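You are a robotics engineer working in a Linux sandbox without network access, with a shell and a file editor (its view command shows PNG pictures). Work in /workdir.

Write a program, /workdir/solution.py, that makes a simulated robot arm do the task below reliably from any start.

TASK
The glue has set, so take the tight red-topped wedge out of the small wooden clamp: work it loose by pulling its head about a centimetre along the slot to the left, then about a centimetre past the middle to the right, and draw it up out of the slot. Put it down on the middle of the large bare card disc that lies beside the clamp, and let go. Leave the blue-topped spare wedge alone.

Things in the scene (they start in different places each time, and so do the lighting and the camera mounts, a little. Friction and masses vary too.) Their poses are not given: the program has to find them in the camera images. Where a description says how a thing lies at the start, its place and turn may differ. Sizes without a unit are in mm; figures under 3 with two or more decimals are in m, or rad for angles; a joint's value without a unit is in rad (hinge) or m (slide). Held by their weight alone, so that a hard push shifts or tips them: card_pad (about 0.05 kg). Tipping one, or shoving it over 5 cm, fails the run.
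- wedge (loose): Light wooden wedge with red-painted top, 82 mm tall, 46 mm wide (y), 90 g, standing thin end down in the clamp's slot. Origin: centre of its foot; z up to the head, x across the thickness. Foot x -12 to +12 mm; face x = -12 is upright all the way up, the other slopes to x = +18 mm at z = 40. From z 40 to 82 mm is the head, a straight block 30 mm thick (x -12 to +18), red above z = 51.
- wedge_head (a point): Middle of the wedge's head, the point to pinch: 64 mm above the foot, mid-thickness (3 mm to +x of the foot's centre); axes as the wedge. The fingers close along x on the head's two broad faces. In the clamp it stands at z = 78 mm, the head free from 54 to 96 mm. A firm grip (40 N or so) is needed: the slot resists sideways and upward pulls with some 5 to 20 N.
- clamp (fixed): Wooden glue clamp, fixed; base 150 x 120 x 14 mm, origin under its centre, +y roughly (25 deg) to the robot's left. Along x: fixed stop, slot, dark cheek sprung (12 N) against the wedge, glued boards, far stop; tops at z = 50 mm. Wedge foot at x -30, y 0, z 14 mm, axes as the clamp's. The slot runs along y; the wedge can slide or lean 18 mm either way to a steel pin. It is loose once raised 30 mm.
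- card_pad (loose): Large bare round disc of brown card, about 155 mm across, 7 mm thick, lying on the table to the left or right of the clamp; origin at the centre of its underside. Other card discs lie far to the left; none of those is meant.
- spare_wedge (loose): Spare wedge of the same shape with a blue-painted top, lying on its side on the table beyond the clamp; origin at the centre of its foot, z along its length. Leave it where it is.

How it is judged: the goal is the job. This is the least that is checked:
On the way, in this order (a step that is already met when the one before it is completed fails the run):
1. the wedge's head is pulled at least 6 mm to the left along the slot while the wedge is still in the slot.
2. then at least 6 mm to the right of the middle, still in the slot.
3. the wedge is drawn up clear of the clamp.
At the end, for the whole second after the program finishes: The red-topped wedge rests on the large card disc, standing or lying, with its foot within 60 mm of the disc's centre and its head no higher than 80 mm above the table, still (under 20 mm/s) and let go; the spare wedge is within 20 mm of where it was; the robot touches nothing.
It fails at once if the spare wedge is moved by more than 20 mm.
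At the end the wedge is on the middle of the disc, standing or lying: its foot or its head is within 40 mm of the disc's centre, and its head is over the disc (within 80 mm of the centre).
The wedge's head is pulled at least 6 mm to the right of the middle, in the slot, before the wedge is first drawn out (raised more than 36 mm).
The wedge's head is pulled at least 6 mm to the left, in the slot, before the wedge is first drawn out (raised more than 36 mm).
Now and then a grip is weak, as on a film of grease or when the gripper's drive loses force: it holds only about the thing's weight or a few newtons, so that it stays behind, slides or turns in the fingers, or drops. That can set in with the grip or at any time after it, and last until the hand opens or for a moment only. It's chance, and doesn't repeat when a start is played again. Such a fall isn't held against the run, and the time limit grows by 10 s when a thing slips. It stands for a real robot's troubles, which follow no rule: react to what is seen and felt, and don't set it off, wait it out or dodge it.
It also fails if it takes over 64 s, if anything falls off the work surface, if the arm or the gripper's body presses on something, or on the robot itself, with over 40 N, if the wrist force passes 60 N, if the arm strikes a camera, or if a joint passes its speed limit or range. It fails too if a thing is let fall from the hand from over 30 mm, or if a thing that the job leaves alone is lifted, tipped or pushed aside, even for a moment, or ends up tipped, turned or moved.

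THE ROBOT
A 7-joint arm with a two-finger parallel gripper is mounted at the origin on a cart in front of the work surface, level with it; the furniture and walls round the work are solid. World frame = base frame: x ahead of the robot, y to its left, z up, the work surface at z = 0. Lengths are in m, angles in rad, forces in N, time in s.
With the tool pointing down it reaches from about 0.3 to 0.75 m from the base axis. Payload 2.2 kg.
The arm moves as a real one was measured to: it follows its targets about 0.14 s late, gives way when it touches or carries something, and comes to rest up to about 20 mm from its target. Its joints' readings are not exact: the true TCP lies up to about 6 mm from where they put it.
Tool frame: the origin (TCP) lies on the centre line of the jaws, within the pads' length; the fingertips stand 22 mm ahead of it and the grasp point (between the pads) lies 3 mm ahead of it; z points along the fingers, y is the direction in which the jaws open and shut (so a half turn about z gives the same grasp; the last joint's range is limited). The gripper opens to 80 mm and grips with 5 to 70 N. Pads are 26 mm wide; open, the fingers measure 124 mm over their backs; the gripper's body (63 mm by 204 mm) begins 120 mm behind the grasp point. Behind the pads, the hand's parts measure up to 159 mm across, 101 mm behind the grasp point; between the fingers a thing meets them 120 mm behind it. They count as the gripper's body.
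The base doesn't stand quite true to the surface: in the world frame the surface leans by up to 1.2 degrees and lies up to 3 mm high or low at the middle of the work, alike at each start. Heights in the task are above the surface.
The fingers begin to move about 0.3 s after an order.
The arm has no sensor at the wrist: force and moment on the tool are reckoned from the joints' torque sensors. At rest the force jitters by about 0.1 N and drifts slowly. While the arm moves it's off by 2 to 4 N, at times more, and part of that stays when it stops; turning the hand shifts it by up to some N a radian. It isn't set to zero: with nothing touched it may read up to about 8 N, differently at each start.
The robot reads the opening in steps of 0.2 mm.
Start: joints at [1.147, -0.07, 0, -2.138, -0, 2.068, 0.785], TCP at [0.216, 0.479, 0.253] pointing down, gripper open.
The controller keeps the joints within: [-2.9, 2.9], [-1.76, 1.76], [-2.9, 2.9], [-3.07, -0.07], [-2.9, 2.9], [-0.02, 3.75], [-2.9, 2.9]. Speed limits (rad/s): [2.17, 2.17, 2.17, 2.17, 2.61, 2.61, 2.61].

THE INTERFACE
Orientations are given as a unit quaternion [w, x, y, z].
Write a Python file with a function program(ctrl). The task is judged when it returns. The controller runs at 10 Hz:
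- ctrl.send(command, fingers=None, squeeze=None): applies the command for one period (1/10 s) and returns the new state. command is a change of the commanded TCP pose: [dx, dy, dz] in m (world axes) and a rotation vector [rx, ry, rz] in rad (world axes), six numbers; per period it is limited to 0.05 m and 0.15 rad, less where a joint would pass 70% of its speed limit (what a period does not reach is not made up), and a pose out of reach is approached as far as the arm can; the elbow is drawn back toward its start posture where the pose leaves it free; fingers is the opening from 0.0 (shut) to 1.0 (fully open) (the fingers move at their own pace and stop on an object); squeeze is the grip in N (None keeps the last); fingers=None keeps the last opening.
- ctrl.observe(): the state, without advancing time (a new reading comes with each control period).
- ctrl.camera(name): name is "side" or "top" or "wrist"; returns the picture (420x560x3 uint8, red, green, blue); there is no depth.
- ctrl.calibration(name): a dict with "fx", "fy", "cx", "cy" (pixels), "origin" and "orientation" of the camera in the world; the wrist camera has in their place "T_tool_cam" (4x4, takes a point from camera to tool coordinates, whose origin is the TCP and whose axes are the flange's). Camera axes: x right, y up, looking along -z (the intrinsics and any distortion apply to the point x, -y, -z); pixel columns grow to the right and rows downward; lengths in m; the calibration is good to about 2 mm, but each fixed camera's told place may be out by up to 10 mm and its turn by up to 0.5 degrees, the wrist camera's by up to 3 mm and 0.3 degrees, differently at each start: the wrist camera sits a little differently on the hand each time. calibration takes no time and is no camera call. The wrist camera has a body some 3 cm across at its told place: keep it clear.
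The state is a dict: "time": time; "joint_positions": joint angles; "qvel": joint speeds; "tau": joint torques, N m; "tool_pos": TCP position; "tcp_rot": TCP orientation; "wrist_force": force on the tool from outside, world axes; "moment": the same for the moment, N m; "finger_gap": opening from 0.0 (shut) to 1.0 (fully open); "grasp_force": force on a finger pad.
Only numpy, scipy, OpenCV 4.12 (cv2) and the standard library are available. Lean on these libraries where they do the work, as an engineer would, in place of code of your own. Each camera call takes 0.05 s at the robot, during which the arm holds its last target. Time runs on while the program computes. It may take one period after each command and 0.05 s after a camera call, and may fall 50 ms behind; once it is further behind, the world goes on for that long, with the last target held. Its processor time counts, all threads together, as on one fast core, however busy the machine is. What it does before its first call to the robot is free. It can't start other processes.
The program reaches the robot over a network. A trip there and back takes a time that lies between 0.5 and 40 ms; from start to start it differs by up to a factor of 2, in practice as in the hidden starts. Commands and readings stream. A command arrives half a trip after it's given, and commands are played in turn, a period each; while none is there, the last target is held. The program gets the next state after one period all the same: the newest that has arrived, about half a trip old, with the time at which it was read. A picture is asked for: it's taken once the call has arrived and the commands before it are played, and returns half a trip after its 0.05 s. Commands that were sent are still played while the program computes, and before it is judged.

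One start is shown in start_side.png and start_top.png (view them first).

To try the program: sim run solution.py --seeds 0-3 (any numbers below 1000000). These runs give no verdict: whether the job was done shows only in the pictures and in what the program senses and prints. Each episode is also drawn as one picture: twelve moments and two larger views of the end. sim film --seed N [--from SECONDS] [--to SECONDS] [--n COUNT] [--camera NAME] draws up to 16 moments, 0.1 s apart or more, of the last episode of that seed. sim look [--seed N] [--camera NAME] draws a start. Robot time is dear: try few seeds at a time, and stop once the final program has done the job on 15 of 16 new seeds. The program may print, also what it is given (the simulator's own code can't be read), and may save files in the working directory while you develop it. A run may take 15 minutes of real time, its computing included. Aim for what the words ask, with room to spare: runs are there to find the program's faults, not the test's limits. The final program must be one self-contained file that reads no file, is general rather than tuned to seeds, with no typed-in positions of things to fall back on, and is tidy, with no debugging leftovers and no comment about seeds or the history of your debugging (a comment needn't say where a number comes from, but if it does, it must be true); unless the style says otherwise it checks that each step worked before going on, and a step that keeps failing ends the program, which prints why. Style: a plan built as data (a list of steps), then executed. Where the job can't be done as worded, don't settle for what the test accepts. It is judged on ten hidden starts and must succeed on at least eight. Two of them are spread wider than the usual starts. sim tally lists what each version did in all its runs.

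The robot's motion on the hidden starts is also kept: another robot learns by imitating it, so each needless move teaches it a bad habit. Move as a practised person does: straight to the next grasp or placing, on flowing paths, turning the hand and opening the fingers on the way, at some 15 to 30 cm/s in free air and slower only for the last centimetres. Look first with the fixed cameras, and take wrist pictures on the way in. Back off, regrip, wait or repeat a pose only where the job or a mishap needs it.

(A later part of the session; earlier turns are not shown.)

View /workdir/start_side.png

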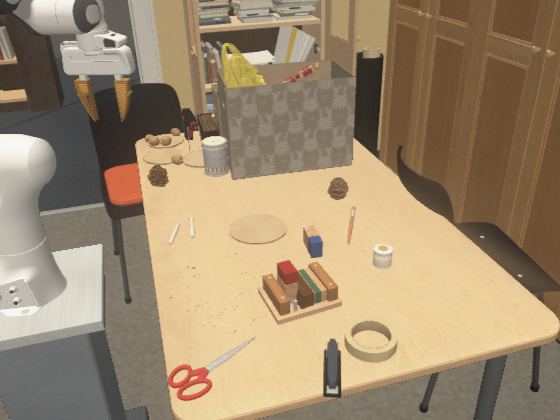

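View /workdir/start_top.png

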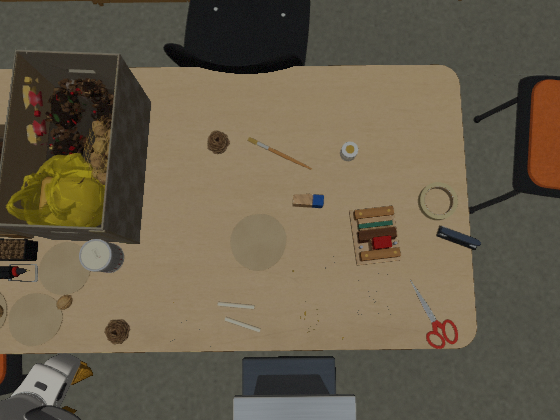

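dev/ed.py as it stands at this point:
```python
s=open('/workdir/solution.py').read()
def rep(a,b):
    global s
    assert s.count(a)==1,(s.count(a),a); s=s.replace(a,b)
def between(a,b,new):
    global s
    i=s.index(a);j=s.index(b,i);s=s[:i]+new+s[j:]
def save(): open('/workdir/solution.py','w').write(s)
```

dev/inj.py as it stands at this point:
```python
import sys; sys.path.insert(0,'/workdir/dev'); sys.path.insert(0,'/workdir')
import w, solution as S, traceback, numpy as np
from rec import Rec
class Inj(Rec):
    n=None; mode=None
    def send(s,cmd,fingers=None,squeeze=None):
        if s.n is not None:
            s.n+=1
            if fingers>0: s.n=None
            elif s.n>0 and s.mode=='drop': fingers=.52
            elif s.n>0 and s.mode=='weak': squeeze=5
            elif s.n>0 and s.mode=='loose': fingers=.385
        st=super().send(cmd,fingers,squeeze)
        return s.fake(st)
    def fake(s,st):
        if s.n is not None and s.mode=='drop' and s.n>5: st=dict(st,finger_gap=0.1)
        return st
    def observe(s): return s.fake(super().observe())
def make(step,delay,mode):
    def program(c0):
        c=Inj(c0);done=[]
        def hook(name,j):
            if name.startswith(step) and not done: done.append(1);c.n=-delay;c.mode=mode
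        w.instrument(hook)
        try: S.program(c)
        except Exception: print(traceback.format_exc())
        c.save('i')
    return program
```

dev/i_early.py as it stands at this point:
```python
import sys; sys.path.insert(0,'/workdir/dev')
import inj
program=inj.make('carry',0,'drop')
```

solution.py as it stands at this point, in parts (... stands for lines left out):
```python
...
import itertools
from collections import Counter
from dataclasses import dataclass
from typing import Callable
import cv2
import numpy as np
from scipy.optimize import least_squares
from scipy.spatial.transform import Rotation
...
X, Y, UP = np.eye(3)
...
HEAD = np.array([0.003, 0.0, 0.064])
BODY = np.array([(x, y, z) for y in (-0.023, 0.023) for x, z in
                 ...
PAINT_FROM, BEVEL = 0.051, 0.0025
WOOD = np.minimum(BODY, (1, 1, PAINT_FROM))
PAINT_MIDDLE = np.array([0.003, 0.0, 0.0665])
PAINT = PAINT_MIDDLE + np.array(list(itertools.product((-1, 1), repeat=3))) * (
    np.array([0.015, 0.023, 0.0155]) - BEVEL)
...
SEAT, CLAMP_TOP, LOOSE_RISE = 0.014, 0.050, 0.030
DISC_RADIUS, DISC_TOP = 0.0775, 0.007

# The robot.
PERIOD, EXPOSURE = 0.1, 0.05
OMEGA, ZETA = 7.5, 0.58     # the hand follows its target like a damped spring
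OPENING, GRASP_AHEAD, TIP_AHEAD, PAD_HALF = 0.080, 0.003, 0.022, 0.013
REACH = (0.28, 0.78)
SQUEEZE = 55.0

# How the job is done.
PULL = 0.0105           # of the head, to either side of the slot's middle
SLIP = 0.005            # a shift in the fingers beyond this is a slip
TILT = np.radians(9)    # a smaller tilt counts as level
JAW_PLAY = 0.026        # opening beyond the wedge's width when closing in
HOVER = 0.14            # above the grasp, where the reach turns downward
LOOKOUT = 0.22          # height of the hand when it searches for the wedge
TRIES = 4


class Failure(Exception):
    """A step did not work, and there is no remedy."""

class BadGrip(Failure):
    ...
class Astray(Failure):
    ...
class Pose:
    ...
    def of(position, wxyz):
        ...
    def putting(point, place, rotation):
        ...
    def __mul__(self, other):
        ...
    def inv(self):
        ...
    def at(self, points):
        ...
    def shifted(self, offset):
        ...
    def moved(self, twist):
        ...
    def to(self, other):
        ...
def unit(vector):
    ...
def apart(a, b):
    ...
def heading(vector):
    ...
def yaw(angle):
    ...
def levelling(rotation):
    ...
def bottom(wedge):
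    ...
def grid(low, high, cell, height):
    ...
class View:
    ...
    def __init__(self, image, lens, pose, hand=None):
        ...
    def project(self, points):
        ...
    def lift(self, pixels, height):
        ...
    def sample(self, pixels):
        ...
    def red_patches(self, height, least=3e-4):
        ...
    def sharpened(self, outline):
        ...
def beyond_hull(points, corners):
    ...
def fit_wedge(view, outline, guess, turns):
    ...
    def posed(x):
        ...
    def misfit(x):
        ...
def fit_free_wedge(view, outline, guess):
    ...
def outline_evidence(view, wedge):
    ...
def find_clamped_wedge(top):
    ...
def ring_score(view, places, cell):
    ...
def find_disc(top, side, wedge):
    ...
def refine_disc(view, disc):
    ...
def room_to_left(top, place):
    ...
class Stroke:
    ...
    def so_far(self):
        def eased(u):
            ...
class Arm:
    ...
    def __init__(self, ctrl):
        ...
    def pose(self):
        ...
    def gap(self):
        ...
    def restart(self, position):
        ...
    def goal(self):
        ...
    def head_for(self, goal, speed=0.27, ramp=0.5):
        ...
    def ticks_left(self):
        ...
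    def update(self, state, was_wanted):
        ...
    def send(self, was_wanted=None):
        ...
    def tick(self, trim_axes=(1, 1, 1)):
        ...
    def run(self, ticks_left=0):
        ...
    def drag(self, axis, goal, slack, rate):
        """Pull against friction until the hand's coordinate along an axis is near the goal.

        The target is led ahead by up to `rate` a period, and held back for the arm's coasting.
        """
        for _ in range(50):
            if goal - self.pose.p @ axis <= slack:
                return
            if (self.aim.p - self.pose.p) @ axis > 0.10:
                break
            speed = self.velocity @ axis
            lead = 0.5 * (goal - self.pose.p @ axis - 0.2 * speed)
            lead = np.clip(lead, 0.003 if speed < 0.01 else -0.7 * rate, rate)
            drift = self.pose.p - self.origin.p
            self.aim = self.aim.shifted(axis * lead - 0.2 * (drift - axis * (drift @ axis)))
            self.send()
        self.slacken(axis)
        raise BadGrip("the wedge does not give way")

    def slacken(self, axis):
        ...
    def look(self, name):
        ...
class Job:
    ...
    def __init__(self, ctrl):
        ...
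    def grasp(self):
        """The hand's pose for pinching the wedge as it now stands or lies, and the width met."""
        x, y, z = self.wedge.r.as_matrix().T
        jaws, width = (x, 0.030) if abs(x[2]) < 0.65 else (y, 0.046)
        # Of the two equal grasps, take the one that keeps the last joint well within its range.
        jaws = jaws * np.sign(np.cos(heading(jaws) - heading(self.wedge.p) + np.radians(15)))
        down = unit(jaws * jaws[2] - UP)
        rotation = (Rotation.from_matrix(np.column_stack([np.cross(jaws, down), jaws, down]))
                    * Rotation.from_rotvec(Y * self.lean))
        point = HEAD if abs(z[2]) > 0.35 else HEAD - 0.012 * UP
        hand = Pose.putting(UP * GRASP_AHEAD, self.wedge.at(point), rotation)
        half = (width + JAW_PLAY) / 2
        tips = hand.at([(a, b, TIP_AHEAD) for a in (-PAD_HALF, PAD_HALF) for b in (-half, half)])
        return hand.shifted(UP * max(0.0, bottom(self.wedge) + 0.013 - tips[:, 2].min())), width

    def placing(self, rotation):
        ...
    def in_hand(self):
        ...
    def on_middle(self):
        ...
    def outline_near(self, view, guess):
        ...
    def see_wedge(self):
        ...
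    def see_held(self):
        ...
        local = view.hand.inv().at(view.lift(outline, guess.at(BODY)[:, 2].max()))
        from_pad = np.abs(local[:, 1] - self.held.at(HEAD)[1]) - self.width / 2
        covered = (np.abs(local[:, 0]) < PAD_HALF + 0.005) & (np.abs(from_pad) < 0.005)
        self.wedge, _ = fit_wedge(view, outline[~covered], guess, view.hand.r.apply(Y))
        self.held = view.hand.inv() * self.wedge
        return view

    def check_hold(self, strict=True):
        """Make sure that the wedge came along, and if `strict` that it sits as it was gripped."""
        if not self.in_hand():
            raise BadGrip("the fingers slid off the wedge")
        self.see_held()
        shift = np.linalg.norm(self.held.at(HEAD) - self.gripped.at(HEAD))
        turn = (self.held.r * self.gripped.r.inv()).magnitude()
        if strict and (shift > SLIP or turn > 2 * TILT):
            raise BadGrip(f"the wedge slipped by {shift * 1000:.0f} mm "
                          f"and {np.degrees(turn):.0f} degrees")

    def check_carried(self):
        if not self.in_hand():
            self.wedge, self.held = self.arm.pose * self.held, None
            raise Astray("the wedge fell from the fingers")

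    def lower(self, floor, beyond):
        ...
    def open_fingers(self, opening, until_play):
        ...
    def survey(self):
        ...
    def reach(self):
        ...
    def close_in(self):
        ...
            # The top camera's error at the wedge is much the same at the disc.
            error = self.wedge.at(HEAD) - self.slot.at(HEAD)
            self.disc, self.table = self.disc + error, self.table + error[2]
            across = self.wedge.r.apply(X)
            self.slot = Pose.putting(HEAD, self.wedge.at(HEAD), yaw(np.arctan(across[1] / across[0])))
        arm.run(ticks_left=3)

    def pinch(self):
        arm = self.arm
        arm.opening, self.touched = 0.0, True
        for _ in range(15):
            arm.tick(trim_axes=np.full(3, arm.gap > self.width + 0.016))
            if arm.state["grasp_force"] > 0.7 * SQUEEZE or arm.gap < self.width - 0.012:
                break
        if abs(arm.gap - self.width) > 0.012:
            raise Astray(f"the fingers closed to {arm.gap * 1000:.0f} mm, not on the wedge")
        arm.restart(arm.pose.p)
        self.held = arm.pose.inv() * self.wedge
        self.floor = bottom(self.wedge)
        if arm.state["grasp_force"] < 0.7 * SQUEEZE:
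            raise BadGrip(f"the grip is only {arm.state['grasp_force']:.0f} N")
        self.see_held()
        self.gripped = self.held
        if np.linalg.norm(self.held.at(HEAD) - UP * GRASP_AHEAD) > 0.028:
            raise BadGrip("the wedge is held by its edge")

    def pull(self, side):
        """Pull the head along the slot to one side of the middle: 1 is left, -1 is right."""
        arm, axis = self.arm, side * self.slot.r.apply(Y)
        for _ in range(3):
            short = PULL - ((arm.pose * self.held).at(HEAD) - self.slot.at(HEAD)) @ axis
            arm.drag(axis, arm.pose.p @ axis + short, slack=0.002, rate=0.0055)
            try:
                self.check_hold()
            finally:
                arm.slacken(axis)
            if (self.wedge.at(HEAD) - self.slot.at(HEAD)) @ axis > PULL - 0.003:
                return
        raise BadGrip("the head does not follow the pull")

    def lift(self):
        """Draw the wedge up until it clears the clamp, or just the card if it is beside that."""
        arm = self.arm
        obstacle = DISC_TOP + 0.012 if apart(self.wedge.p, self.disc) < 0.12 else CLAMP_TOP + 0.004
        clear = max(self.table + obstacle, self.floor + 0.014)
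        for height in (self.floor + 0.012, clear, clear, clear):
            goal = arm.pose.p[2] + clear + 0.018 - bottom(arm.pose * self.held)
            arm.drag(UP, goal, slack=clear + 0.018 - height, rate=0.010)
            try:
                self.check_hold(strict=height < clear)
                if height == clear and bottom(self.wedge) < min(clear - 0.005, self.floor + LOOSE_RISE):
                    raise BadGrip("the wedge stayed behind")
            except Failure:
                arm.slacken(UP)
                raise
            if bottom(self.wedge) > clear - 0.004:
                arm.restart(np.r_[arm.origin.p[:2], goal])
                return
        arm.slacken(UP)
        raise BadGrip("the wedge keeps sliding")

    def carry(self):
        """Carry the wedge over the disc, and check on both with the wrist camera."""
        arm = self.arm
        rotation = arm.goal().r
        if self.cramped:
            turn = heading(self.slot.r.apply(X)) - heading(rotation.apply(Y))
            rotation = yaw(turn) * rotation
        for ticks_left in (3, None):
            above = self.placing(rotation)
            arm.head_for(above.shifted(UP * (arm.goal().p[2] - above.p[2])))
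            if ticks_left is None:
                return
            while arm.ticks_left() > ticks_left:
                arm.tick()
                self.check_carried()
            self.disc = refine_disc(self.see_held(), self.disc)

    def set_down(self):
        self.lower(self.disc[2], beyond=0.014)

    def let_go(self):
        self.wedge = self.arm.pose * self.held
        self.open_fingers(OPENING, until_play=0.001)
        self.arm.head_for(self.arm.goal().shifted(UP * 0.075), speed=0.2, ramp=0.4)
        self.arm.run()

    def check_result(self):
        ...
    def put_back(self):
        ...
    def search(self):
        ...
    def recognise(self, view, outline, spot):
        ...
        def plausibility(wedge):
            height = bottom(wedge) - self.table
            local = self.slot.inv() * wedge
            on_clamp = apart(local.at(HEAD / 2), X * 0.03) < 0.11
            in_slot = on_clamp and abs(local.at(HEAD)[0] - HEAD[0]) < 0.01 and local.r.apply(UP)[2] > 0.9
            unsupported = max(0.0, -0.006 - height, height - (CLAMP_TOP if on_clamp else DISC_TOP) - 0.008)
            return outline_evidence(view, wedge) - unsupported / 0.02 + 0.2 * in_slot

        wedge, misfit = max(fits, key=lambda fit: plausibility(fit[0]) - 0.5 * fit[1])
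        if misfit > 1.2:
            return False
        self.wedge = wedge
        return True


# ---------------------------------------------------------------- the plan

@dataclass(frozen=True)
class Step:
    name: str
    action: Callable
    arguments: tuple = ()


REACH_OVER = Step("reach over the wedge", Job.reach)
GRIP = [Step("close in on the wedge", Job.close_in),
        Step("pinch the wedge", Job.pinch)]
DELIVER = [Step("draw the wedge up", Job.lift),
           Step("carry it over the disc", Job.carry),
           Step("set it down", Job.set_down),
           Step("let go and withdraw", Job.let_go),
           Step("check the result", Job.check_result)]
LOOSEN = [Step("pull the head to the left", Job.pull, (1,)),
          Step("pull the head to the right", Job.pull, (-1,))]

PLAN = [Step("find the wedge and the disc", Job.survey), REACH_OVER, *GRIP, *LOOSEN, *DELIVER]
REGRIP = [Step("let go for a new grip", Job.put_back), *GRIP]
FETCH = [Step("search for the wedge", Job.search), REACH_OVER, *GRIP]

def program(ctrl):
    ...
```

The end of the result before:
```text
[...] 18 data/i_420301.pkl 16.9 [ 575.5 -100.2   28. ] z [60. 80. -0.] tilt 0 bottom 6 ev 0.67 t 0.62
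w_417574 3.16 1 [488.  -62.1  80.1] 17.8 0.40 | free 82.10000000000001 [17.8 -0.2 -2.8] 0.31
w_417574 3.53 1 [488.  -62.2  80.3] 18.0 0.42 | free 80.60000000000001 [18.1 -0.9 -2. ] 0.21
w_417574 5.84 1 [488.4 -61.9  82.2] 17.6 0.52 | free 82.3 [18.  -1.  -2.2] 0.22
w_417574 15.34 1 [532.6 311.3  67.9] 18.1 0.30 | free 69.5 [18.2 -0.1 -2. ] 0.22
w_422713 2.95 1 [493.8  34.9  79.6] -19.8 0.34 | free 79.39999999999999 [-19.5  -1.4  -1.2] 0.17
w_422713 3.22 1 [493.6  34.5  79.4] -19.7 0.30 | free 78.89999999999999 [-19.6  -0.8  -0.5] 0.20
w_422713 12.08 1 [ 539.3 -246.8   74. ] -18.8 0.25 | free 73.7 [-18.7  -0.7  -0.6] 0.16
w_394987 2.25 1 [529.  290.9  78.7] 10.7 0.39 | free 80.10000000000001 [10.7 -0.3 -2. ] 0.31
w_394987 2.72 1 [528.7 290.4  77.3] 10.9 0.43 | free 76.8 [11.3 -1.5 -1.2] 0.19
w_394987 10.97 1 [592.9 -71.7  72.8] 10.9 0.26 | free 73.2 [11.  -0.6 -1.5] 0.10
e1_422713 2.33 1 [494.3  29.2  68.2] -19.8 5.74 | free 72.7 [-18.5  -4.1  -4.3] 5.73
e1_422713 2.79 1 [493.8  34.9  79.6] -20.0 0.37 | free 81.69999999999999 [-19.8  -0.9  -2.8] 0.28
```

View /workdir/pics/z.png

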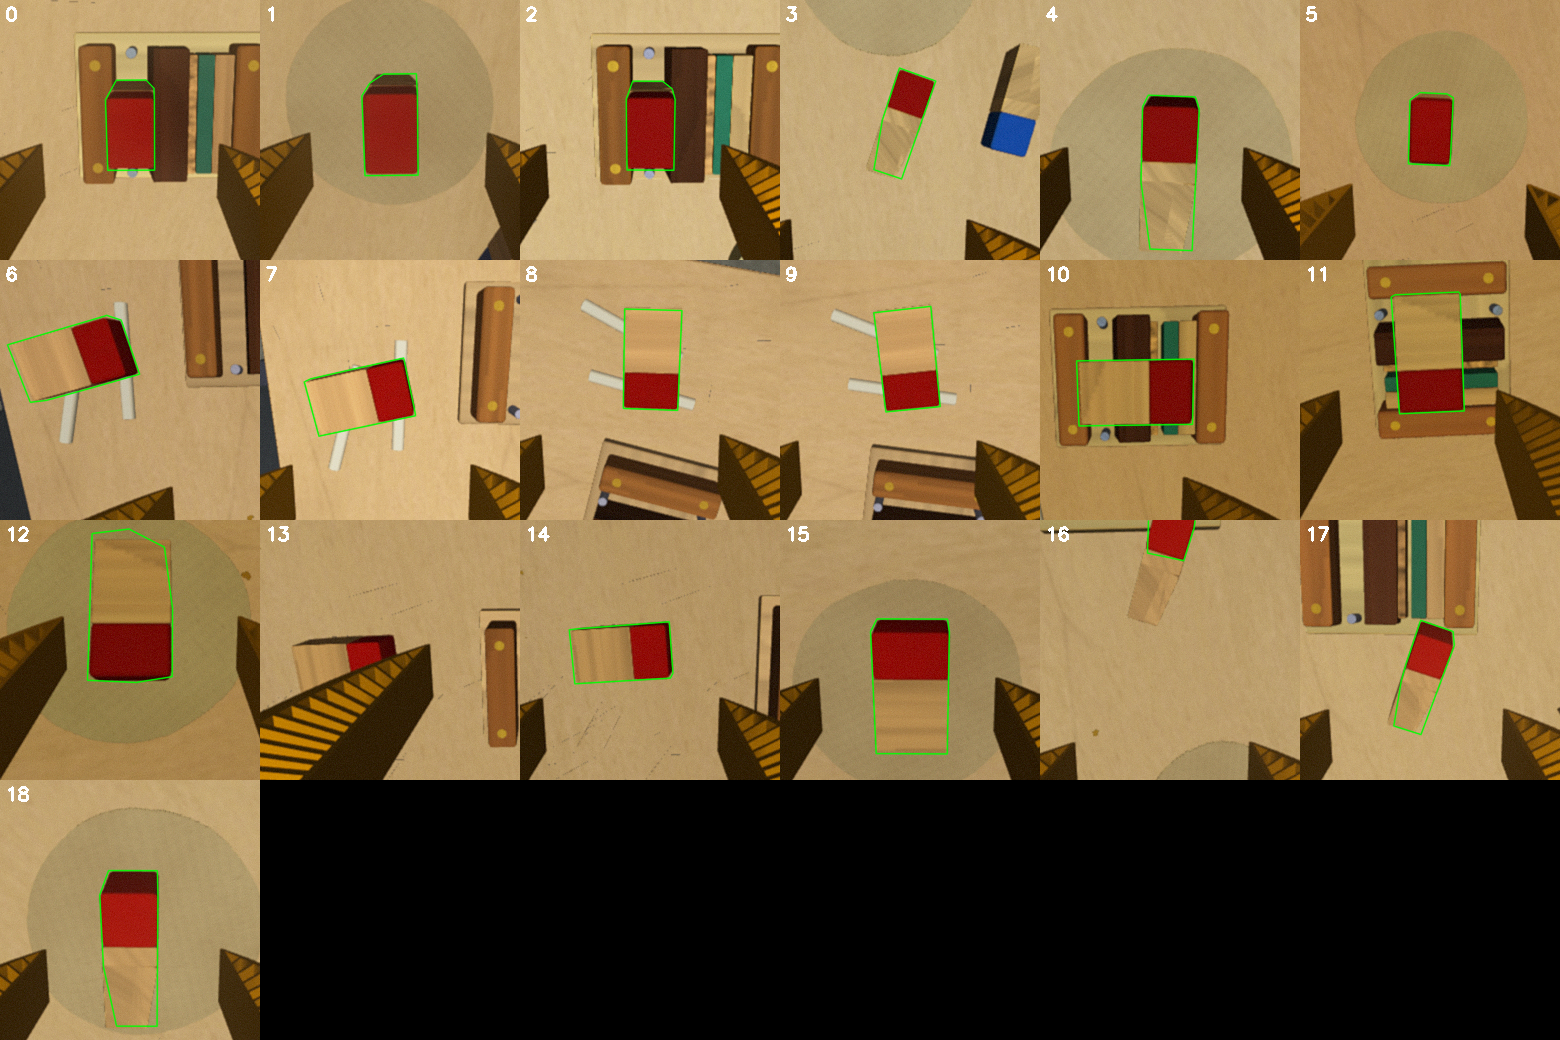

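```bash
cd /workdir; cat > dev/p9.py <<'E'
import sys,warnings; sys.path.insert(0,'.');warnings.simplefilter('ignore')
from solution import *
import pickle,glob,time
np.set_printoptions(precision=1,suppress=True,linewidth=200)
for f in sorted(glob.glob('data/[iw]_*')):
  cal,log=pickle.load(open(f,'rb'));c=cal['wrist'];T=c['T_tool_cam'];M=Pose(T[:3,3],Rotation.from_matrix(T[:3,:3]))
  cams=[i for i,e in enumerate(log) if e[0]=='cam' and e[1]=='wrist']
  i=cams[1];e=log[i]
  s=log[i-1][4];t=Pose.of(s['tool_pos'],s['tcp_rot']);v=View(e[2],c,t*M,t)
  p,o=max(v.red_patches(.08),key=lambda p:len(p[1]));w,m=fit_wedge(v,o,Pose.putting(HEAD,p,yaw(heading(t.r.apply(Y)))),UP)
  def col(P):
      r,g,b=v.sample(v.project(w.at(np.array(P)))[None]).mean(1)[0];return '(%3d,%3d,%3d) h%.2f'%(r,g,b,(g-b)/(r-min(g,b)))
  xs=np.linspace(-.006,.012,30)
  print(f[5:13],'%.2f'%m,'top',col([(x,0,.082) for x in xs]),'front',col([(x,.023,.066) for x in xs]),'wood',col([(x*.7,.023,.025) for x in xs]),'cheek',col([(.03,x*2,.036) for x in xs]),'stop',col([(-.024,x*2,.036) for x in xs]))
cal,log=pickle.load(open('data/i_409045.pkl','rb'));im=[e for e in log if e[0]=='cam'][-1][2];print(im[272:296,220:250].mean(1).round().T)
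E
python3 dev/p9.py
```

```text
i_394167 0.33 top (164, 27, 17) h0.07 front ( 74, 25, 14) h0.19 wood ( 88, 62, 36) h0.50 cheek ( 83, 45, 25) h0.34 stop (150, 94, 44) h0.48
i_394810 0.35 top (153, 17, 13) h0.03 front ( 50,  7,  6) h0.03 wood ( 70, 53, 29) h0.58 cheek ( 78, 46, 26) h0.38 stop (158,102, 49) h0.49
i_394999 0.39 top (160, 15,  8) h0.04 front (115, 11,  6) h0.04 wood (152,108, 59) h0.52 cheek ( 71, 40, 19) h0.40 stop (155, 94, 38) h0.48
i_400930 0.45 top (160, 16, 10) h0.04 front ( 63,  7,  6) h0.02 wood ( 95, 69, 41) h0.52 cheek ( 76, 42, 22) h0.37 stop (168,106, 50) h0.48
i_409045 0.31 top (135, 12,  7) h0.04 front ( 55,  6,  4) h0.04 wood ( 80, 57, 27) h0.57 cheek ( 66, 35, 16) h0.38 stop (154, 93, 37) h0.48
i_417306 0.34 top (161, 14,  9) h0.03 front ( 57,  6,  4) h0.04 wood ( 71, 52, 28) h0.55 cheek ( 78, 42, 21) h0.37 stop (149, 91, 41) h0.46
i_420301 0.44 top (187, 23, 14) h0.06 front ( 82, 18, 10) h0.12 wood ( 87, 62, 33) h0.53 cheek ( 94, 53, 30) h0.35 stop (171,109, 53) h0.47
w_394987 0.43 top (176, 19, 13) h0.04 front ( 74,  7,  5) h0.04 wood ( 91, 63, 33) h0.51 cheek ( 80, 44, 25) h0.34 stop (136, 88, 43) h0.49
w_407214 0.34 top (164, 15,  7) h0.05 front (100,  9,  5) h0.04 wood (115, 84, 45) h0.56 cheek ( 67, 37, 19) h0.38 stop (133, 83, 35) h0.49
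w_414395 0.43 top (148, 14,  8) h0.04 front ( 57,  5,  4) h0.03 wood ( 60, 44, 23) h0.59 cheek ( 72, 37, 20) h0.34 stop (141, 87, 39) h0.46
w_417574 0.42 top (142, 19, 11) h0.06 front ( 56, 14,  6) h0.16 wood ( 88, 62, 30) h0.56 cheek ( 76, 44, 20) h0.42 stop (150, 89, 36) h0.47
w_422023 0.31 top (191, 20, 10) h0.06 front ( 62,  8,  5) h0.05 wood ( 83, 63, 36) h0.57 cheek ( 87, 46, 23) h0.36 stop (156, 97, 40) h0.49
w_422713 0.30 top (138, 12,  7) h0.04 front ( 67,  8,  6) h0.03 wood ( 84, 59, 36) h0.49 cheek ( 70, 38, 19) h0.39 stop (136, 80, 35) h0.45
[[115. 114. 116. 115. 115. 116. 115. 115. 115. 115. 114. 111. 109. 104.  93.  71.  55.  48.  50.  79. 129. 146. 146. 146.]
 [ 10.   9.  11.   9.  10.  12.  10.  10.  10.  12.  10.  10.  10.   8.   9.   6.   4.   3.   6.  48. 107. 126. 126. 126.]
 [  6.   5.   5.   5.   6.   7.   5.   6.   6.   6.   6.   6.   5.   4.   4.   4.   3.   3.   4.  27.  61.  73.  72.  72.]]
```

```bash
cd /workdir; cat > dev/ed5.py <<'E'
from ed import *
rep('''            return outline_evidence(view, wedge) - unsupported / 0.02 + 0.2 * in_slot
''','''            tilt = levelling(wedge.r).magnitude()
            return outline_evidence(view, wedge) - unsupported / 0.02 - 0.4 * tilt + 0.2 * in_slot
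''')
rep("point = HEAD if abs(z[2]) > 0.35 else HEAD - 0.012 * UP","point = HEAD + UP * (0.003 if abs(z[2]) > 0.35 else -0.012)")
rep('''        return hand.shifted(UP * max(0.0, bottom(self.wedge) + 0.013 - tips[:, 2].min())), width
''','''        lowest = max(bottom(self.wedge), self.table - 0.003) + 0.013
        return hand.shifted(UP * max(0.0, lowest - tips[:, 2].min())), width
''')
rep("REACH = (0.28, 0.78)","REACH = (0.28, 0.80)")
rep("SQUEEZE = 55.0","SQUEEZE, FIRM = 55.0, 35.0")
between('    def pinch(self)','    def pull(self','''    def pinch(self):
        arm = self.arm
        arm.opening, self.touched = 0.0, True
        for _ in range(15):
            gap = arm.gap
            arm.tick(trim_axes=np.full(3, gap > self.width + 0.016))
            stopped = gap < self.width + 0.002 and gap - arm.gap < 0.001
            if arm.state["grasp_force"] > FIRM or stopped or arm.gap < self.width - 0.012:
                break
        if abs(arm.gap - self.width) > 0.012:
            raise Astray(f"the fingers closed to {arm.gap * 1000:.0f} mm, not on the wedge")
        arm.restart(arm.pose.p)
        self.held, self.floor = arm.pose.inv() * self.wedge, bottom(self.wedge)
        self.see_held()
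        self.gripped = self.held
        self.check_firm()
        if np.linalg.norm(self.held.at(HEAD) - UP * GRASP_AHEAD) > 0.030:
            raise BadGrip("the wedge is held by its edge")

''')
between('    def check_hold','    def check_carried','''    def see_still_held(self):
        if not self.in_hand():
            raise BadGrip("the fingers slid off the wedge")
        self.see_held()

    def check_firm(self):
        """Make sure that the fingers press hard and that the wedge sits as it was gripped."""
        shift = np.linalg.norm(self.held.at(HEAD) - self.gripped.at(HEAD))
        turn = (self.held.r * self.gripped.r.inv()).magnitude()
        if shift > SLIP or turn > 2 * TILT:
            raise BadGrip(f"the wedge slipped by {shift * 1000:.0f} mm "
                          f"and {np.degrees(turn):.0f} degrees")
        if self.arm.state["grasp_force"] < FIRM:
            raise BadGrip(f"the grip is only {self.arm.state['grasp_force']:.0f} N")

''')
between('    def pull(self','    def set_down','''    def pull(self, side):
        """Pull the head along the slot to one side of the middle: 1 is left, -1 is right."""
        arm, axis = self.arm, side * self.slot.r.apply(Y)
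        for _ in range(3):
            short = PULL - ((arm.pose * self.held).at(HEAD) - self.slot.at(HEAD)) @ axis
            try:
                arm.drag(axis, arm.pose.p @ axis + short, slack=0.002, rate=0.0055)
                self.see_still_held()
            finally:
                arm.slacken(axis)
            self.check_firm()
            if (self.wedge.at(HEAD) - self.slot.at(HEAD)) @ axis > PULL - 0.003:
                return
        raise BadGrip("the head does not follow the pull")

    def lift(self):
        """Draw the wedge up until it clears the clamp, or just the card if it is beside that."""
        arm = self.arm
        obstacle = DISC_TOP + 0.012 if apart(self.wedge.p, self.disc) < 0.12 else CLAMP_TOP + 0.004
        clear = max(self.table + obstacle, self.floor + 0.014)
        try:
            # The first look comes early, while a badly held wedge is easy to grip anew.
            for height in (self.floor + 0.012, clear, clear, clear):
                goal = arm.pose.p[2] + clear + HEADROOM - bottom(arm.pose * self.held)
                arm.drag(UP, goal, slack=clear + HEADROOM - height, rate=0.010)
                self.see_still_held()
                if bottom(self.wedge) > clear - 0.004:
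                    arm.restart(np.r_[arm.origin.p[:2], goal])
                    return
                if bottom(self.wedge) < self.floor + LOOSE_RISE:
                    self.check_firm()
            raise BadGrip("the wedge keeps sliding")
        except Failure:
            arm.slacken(UP)
            raise

    def carry(self):
        """Carry the wedge over the disc; the move is left running, to blend into the descent."""
        arm = self.arm

        def head_over_disc(rotation):
            above = self.placing(rotation)
            arm.head_for(above.shifted(UP * (arm.goal().p[2] - above.p[2])), ramp=0.45)

        rotation = arm.goal().r
        if self.cramped:
            # The lean only keeps the camera clear with the hand turned as it was at the clamp.
            rotation = yaw(heading(self.slot.r.apply(X)) - heading(rotation.apply(Y))) * rotation
        head_over_disc(rotation)
        while arm.ticks_left() > 3:
            arm.tick()
            self.check_carried()
        self.disc = refine_disc(self.see_held(), self.disc)
        head_over_disc(arm.goal().r)

''')
rep('''        self.slacken(axis)
        raise BadGrip("the wedge does not give way")''','''        raise BadGrip("the wedge does not give way")''')
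rep("LOOKOUT = 0.22 ","HEADROOM = 0.018        # of the carried wedge, beyond the height at which it is clear\nLOOKOUT = 0.22 ")
save()
E
python3 dev/ed5.py; sed -i '1a import warnings; warnings.simplefilter("ignore",UserWarning)' dev/w.py
mk(){ printf "import sys; sys.path.insert(0,'/workdir/dev')\nimport inj\nprogram=inj.make('$2',$3,'$4')\n" > dev/$1.py; }
mk i_weak draw 0 weak; mk i_right "pull the head to the right" 3 loose; mk i_lift2 draw 3 loose
(sim run dev/i_early.py --seeds 6,12; sim run dev/i_weak.py --seeds 13; sim run dev/i_right.py --seeds 14;  sim run dev/i_lift2.py --seeds 15) | grep -v "  disc\|find the\|^1 run\|^2 run"
```

```text
seed 6: ran (20.59 s, 0.68 s of it while the program computed)
  peaks (forces smoothed over 0.04 s; joint_speed as a share of its limit): {'wrist_N': 10.33, 'joint_speed': 0.34}
  printed:
    0.12 reach over the wedge lean 0
    1.68 close in on the wedge
       2.34 see_wedge [490.3 179.7  80.5] ypr [-5.7  0.   0. ] slot[3.  1.5 2.5] 
       2.81 see_wedge [490.2 179.2  79.4] ypr [-5.6  0.   0. ] slot[3.  1.  1.4] 
    3.01 pinch the wedge
       3.77 see_held [490.7 179.7  81.1] ypr [-5.6  0.  -2. ] slot[0.4 0.6 1.7] held[0.9 0.1 1.7] 
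    3.77 pull the head to the left
       4.64 see_held [491.5 189.6  81.7] ypr [-5.4 -0.1 -1. ] slot[ 0.3 10.5  2.3] held[0.8 0.2 1.9] 
    4.64 pull the head to the right
       5.61 see_held [490.2 170.1  81.2] ypr [-5.6 -0.1  0.2] slot[ 0.8 -9.1  1.8] held[0.8 0.1 2.3] 
    5.61 draw the wedge up
       6.17 see_held [490.6 171.   95.5] ypr [-5.4  0.2 -0.1] slot[ 1.1 -8.1 16.1] held[0.8 0.2 2.2] 
       6.44 see_held [491.4 172.5 124.1] ypr [-5.3  0.   0.4] slot[ 1.8 -6.5 44.7] held[0.8 0.2 2.1] 
    6.44 carry it over the disc
    7.0 s, carry it over the disc: the wedge fell from the fingers; trying again.
    7.04 search for the wedge
       8.11 recognise [506.5 119.9 135.2] ypr [-6.2 -0.4  0.4] slot[ 21.9 -57.4  55.8] False
       9.68 recognise [372.6 212.7  22.4] ypr [-2.9 79.3 -8.6] slot[-120.4   22.   -56.9] True
    9.68 reach over the wedge lean 0
    12.16 close in on the wedge
       12.82 see_wedge [370.  214.3  27.1] ypr [ 6.1 90.   0. ] slot[-123.1   23.3  -52.2] 
       13.29 see_wedge [371.9 214.3  25.1] ypr [-23.5  83.3 -28.8] slot[-121.2   23.4  -54.2] 
    13.49 pinch the wedge
       14.26 see_held [373.2 213.   26.3] ypr [-14.5  80.5 -19.9] slot[-119.8   22.2  -53.1] held[-14.7  -0.3  14.4] 
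    14.26 draw the wedge up
       14.82 see_held [374.3 213.9  49.1] ypr [-16.3  80.9 -21.7] slot[-118.8   23.3  -30.3] held[-14.3  -0.3  13.9] 
       15.19 see_held [373.4 214.4  79.2] ypr [-15.1  80.9 -20.4] slot[-119.7   23.7   -0.1] held[-14.2  -0.3  13.8] 
    15.19 carry it over the disc
       16.86 see_held [537.4 -73.   97.1] ypr [-21.5  86.9 -26.5] slot[  71.5 -246.4   17.8] held[-14.6  -0.3  14.3] 
    16.86 set it down
    17.96 let go and withdraw
    19.16 check the result
       19.23 see_wedge [ 574.3 -119.    32.2] ypr [ 3.9 90.   0. ] slot[ 112.8 -288.5  -47.2] 
    Done after 19.2 s: the wedge is on the disc, its foot 34 mm from the centre.
    saved /workdir/data/i_400930.pkl
seed 12: ran (19.45 s, 0.73 s of it while the program computed)
  peaks (forces smoothed over 0.04 s; joint_speed as a share of its limit): {'wrist_N': 9.04, 'joint_speed': 0.27}
  printed:
    0.13 reach over the wedge lean 0
    2.59 close in on the wedge
       3.27 see_wedge [595.2 -84.3  83.1] ypr [-13.5   0.    0. ] slot[ 2.1 -8.6  5.1] 
       3.74 see_wedge [595.3 -84.9  82.9] ypr [-13.3   0.    0. ] slot[ 2.3 -9.1  4.9] 
    3.94 pinch the wedge
       4.72 see_held [596.3 -85.   84.6] ypr [-13.3  -0.   -1.3] slot[1.  0.1 1.7] held[-1.3 -1.1  0.3] 
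    4.72 pull the head to the left
       5.50 see_held [598.9 -74.1  84.8] ypr [-12.9  -0.2  -1.2] slot[ 1.1 11.3  1.9] held[-1.3 -1.   0.1] 
    5.50 pull the head to the right
       6.58 see_held [594.9 -93.5  85.3] ypr [-13.4  -0.1   0.1] slot[ 1.5 -8.5  2.4] held[-1.3 -1.   0.4] 
    6.58 draw the wedge up
       7.15 see_held [595.2 -91.6 100.4] ypr [-12.8  -0.3  -0.9] slot[ 1.4 -6.6 17.5] held[-1.2 -0.9  0.1] 
       7.43 see_held [596.7 -91.6 129.3] ypr [-12.6  -0.8  -0. ] slot[ 2.9 -6.3 46.4] held[-1.3 -0.9  0.4] 
    7.43 carry it over the disc
    8.0 s, carry it over the disc: the wedge fell from the fingers; trying again.
    8.03 search for the wedge
       9.11 recognise [602.3 -38.3 137.1] ypr [-12.6  -0.8   0.4] slot[-3.9 46.9 54.2] False
       10.28 recognise [599.5 -69.4 111.6] ypr [166.7   0.    0. ] slot[ 0.5 16.  28.7] True
    10.28 reach over the wedge lean 0
    11.11 close in on the wedge
       12.28 see_wedge [598.7 -71.5 107.2] ypr [166.6   0.    0. ] slot[ 0.2 13.8 24.3] 
    12.48 pinch the wedge
       13.27 see_held [599.  -71.2 109. ] ypr [166.6   0.    2.8] slot[ 0.5 14.1 26.1] held[-0.3 -1.   4.3] 
    13.27 draw the wedge up
       13.84 see_held [601.6 -70.6 127.8] ypr [166.7   0.1   3. ] slot[ 2.9 15.3 44.9] held[-0.4 -1.   4.5] 
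    13.84 carry it over the disc
       15.42 see_held [604.7 229.3 140. ] ypr [166.9   0.1   1.8] slot[-63.1 307.9  57.1] held[-0.5 -1.1  4.8] 
    15.42 set it down
    16.82 let go and withdraw
    18.02 check the result
       18.09 see_wedge [617.  287.5  70.1] ypr [166.5   0.    0. ] slot[-64.4 367.4 -12.8] 
    Done after 18.1 s: the wedge is on the disc, its foot 2 mm from the centre.
    saved /workdir/data/i_399170.pkl
seed 6 drawn, picture: /workdir/pics/film_29_6.png
seed 12 drawn, picture: /workdir/pics/film_29_12.png
seed 13: ran (16.43 s, 0.05 s of it while the program computed)
  peaks (forces smoothed over 0.04 s; joint_speed as a share of its limit): {'wrist_N': 15.9, 'joint_speed': 0.31}
  printed:
    0.13 reach over the wedge lean 0
    2.78 close in on the wedge
       3.47 see_wedge [ 478.6 -181.2   81. ] ypr [-9.9  0.   0. ] slot[-9.7 -9.3  3. ] 
       3.94 see_wedge [ 478.2 -181.3   82.3] ypr [-9.8  0.   0. ] slot[-10.   -9.4   4.3] 
    4.14 pinch the wedge
       4.92 see_held [ 479.4 -181.9   84.1] ypr [-9.7 -0.  -1.4] slot[ 1.2 -0.4  1.7] held[0.7 1.  0.4] 
    4.92 pull the head to the left
       5.70 see_held [ 481.4 -171.5   83.9] ypr [-9.6 -0.1 -1.3] slot[ 1.5 10.3  1.6] held[0.5 0.9 0.6] 
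    5.70 pull the head to the right
       6.67 see_held [ 477.5 -190.1   84.7] ypr [-9.7 -0.9  0. ] slot[ 0.8 -8.7  2.4] held[0.6 1.  0.8] 
    6.67 draw the wedge up
       7.26 see_held [ 478.4 -189.1   99.2] ypr [-9.2 -0.4 -0.5] slot[ 1.4 -7.6 16.9] held[0.7 1.2 0.5] 
    7.3 s, draw the wedge up: the grip is only 5 N; trying again.
    7.26 let go for a new grip
       8.83 see_wedge [ 478.1 -188.3   85.6] ypr [-10.2   0.    0. ] slot[ 1.1 -6.9  3.2] 
    8.83 close in on the wedge
    9.23 pinch the wedge
       10.01 see_held [ 477.7 -188.6   84.7] ypr [-10.2  -0.   -1.4] slot[ 0.7 -7.2  2.3] held[-2.5  0.8  3.6] 
    10.01 draw the wedge up
       10.69 see_held [ 479.  -186.3  110.7] ypr [-10.2   0.4  -1.1] slot[ 1.6 -4.7 28.4] held[-2.5  0.8  3.8] 
       10.87 see_held [ 481.8 -186.4  131.6] ypr [-10.1  -0.2  -0.8] slot[ 4.4 -4.4 49.2] held[-2.6  0.9  3.9] 
    10.87 carry it over the disc
       12.35 see_held [533.6  79.2 146.9] ypr [-10.1  -0.6  -0.9] slot[ 10.4 266.1  64.6] held[-2.5  0.8  3.7] 
    12.35 set it down
    13.85 let go and withdraw
    15.05 check the result
       15.12 see_wedge [559.4 130.8  70.3] ypr [-9.6  0.   0. ] slot[ 27.2 321.3 -12.1] 
    Done after 15.1 s: the wedge is on the disc, its foot 5 mm from the centre.
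    saved /workdir/data/i_420894.pkl
seed 13 drawn, picture: /workdir/pics/film_30_13.png
seed 14: ran (20.35 s, 0.05 s of it while the program computed)
  peaks (forces smoothed over 0.04 s; joint_speed as a share of its limit): {'wrist_N': 9.77, 'joint_speed': 0.37}
  printed:
    0.13 reach over the wedge lean 0
    2.68 close in on the wedge
       3.35 see_wedge [ 464.4 -174.    80.6] ypr [13.7  0.   0. ] slot[ -2.7 -12.3   2.6] 
       3.92 see_wedge [ 464.8 -173.9   80.8] ypr [14.  0.  0.] slot[ -2.3 -12.3   2.8] 
    4.12 pinch the wedge
       4.89 see_held [ 465.7 -174.2   83.2] ypr [14.  -0.  -1.8] slot[ 0.8 -0.6  2.4] held[ 2.  -0.   0.2] 
    4.89 pull the head to the left
       5.36 see_held [ 465.4 -174.4   84. ] ypr [14.7  0.1 -3.4] slot[ 0.5 -0.6  3.2] held[-8.2 -0.3 -6.4] 
    5.4 s, pull the head to the left: the wedge slipped by 12 mm and 2 degrees; trying again.
    5.36 let go for a new grip
       5.93 see_wedge [ 465.2 -174.6   83.5] ypr [14.1  0.   0. ] slot[ 0.2 -0.8  2.7] 
    5.93 close in on the wedge
    6.33 pinch the wedge
       7.10 see_held [ 465.4 -174.3   84.2] ypr [14.1 -0.  -2.2] slot[ 0.5 -0.6  3.4] held[2.6 0.1 1.1] 
    7.10 pull the head to the left
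       7.97 see_held [ 462.8 -163.2   84.2] ypr [14.2  0.3 -3.5] slot[ 0.7 10.8  3.4] held[2.5 0.  0.7] 
    7.97 pull the head to the right
       8.84 see_held [ 465.8 -175.7   86.6] ypr [13.8 -0.1  0.7] slot[ 0.5 -2.   5.8] held[13.5  0.9  0.2] 
    8.8 s, pull the head to the right: the wedge slipped by 11 mm and 4 degrees; trying again.
    8.84 let go for a new grip
       9.42 see_wedge [ 466.2 -176.5   87.4] ypr [13.5  0.   0. ] slot[ 0.8 -2.9  6.6] 
    9.42 close in on the wedge
    9.82 pinch the wedge
       10.58 see_held [ 466.  -176.9   85.9] ypr [13.5  0.   3.2] slot[ 0.5 -3.2  5.2] held[1.6 0.1 2.3] 
    10.58 pull the head to the right
       11.25 see_held [ 465.7 -176.5   86.7] ypr [12.8 -0.3  2.3] slot[ 0.3 -2.8  5.9] held[ 9.2 -0.   3.1] 
    11.2 s, pull the head to the right: the wedge slipped by 8 mm and 1 degrees; trying again.
    11.25 let go for a new grip
       11.82 see_wedge [ 465.8 -176.3   87.5] ypr [13.4  0.   0. ] slot[ 0.4 -2.6  6.7] 
    11.82 close in on the wedge
    12.22 pinch the wedge
       12.99 see_held [ 465.8 -176.9   85.8] ypr [13.4  0.   3.1] slot[ 0.3 -3.2  5.1] held[ 1.1 -0.   2.6] 
    12.99 pull the head to the right
       14.07 see_held [ 467.7 -183.6   85.7] ypr [12.9 -0.1  4.2] slot[  0.5 -10.1   4.9] held[1.1 0.  2.8] 
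    14.07 draw the wedge up
       14.73 see_held [ 467.9 -183.4  110.7] ypr [13.1  0.2  3.3] slot[  0.8 -10.   30. ] held[ 1.1 -0.1  2.7] 
       14.90 see_held [ 471.1 -183.1  131.4] ypr [13.2 -0.4  3.6] slot[  3.9 -10.5  50.7] held[1.  0.  2.8] 
    14.90 carry it over the disc
       16.38 see_held [490.1  86.4 142. ] ypr [13.5 -0.4  3.2] slot[ 87.5 246.4  61.2] held[0.9 0.1 2.9] 
    16.38 set it down
    17.77 let go and withdraw
    18.98 check the result
       19.04 see_wedge [507.5 144.6  68. ] ypr [13.7  0.  -0. ] slot[118.5 298.8 -12.8] 
    Done after 19.0 s: the wedge is on the disc, its foot 6 mm from the centre.
    saved /workdir/data/i_395419.pkl
seed 14 drawn, picture: /workdir/pics/film_31_14.png
seed 15: ran (25.52 s, 0.67 s of it while the program computed)
  peaks (forces smoothed over 0.04 s; joint_speed as a share of its limit): {'wrist_N': 7.73, 'joint_speed': 0.3}
  printed:
    0.14 reach over the wedge lean 0
    2.09 close in on the wedge
       2.77 see_wedge [620.3 152.7  79.5] ypr [-18.9   0.    0. ] slot[-2.  -6.3  1.5] 
       3.25 see_wedge [619.7 152.3  78.2] ypr [-18.6   0.    0. ] slot[-2.5 -6.8  0.2] 
    3.45 pinch the wedge
       4.23 see_held [620.5 153.2  82.9] ypr [-18.6   0.   -1.5] slot[0.5 1.1 4.7] held[-0.7 -3.6 -1. ] 
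    4.23 pull the head to the left
       5.12 see_held [623.8 162.8  83.4] ypr [-18.5  -0.   -2.3] slot[ 0.6 11.3  5.2] held[-0.6 -3.5 -1.5] 
    5.12 pull the head to the right
       6.20 see_held [617.9 143.2  83.9] ypr [-18.9   0.4  -0.8] slot[ 1.3 -9.2  5.7] held[-0.5 -3.5 -1.4] 
    6.20 draw the wedge up
       6.78 see_held [618.6 144.4  99. ] ypr [-18.5   0.6  -1.4] slot[ 1.5 -7.8 20.8] held[-0.5 -3.4 -1.4] 
       7.05 see_held [619.  146.1 111.6] ypr [-18.3   0.4  -3.6] slot[ 1.4 -6.  33.5] held[-0.5 -3.6 14.5] 
       7.23 see_held [618.9 145.9 110.7] ypr [-18.2   0.2  -3. ] slot[ 1.3 -6.3 32.5] held[-0.9 -3.7 24.3] 
       7.72 see_held [618.4 146.7 121.7] ypr [-18.2   0.4 -21.5] slot[ 0.6 -5.7 43.5] held[ 1.5 -4.  32.5] 
    7.72 carry it over the disc
    9.4 s, carry it over the disc: the wedge is not seen where it was expected; trying again.
    9.40 search for the wedge
       14.23 recognise [618.4 146.7 121.7] ypr [-18.2   0.4 -21.5] slot[ 0.6 -5.7 43.5] False
       15.91 recognise [618.4 146.7 121.7] ypr [-18.2   0.4 -21.5] slot[ 0.6 -5.7 43.5] False
       16.89 recognise [618.7 146.1 108.5] ypr [-18.8   0.    0. ] slot[ 1.  -6.2 30.3] True
    16.89 reach over the wedge lean 0
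    17.61 close in on the wedge
       18.69 see_wedge [617.5 145.2 103.7] ypr [-18.3  -2.   -2.1] slot[ 0.2 -7.4 25.6] 
    18.89 pinch the wedge
       19.68 see_held [616.4 145.7 109.6] ypr [-18.3  -2.   -0.1] slot[-1.  -7.3 31.4] held[-4.2 -3.7 -1.9] 
    19.68 draw the wedge up
       20.16 see_held [618.5 146.8 122.3] ypr [-18.2  -2.1  -1.4] slot[ 0.7 -5.6 44.1] held[-3.9 -3.5 -2.4] 
    20.16 carry it over the disc
       21.83 see_held [ 627.6 -176.5  140.6] ypr [-19.1  -3.   -2.8] slot[ 112.6 -309.    62.4] held[-3.9 -3.6 -2.4] 
    21.83 set it down
    22.93 let go and withdraw
    24.13 check the result
       24.21 see_wedge [ 643.1 -235.9   77.8] ypr [-19.1   0.    0. ] slot[ 146.2 -360.4   -0.4] 
    Done after 24.2 s: the wedge is on the disc, its foot 3 mm from the centre.
    saved /workdir/data/i_402215.pkl
seed 15 drawn, picture: /workdir/pics/film_32_15.png
```

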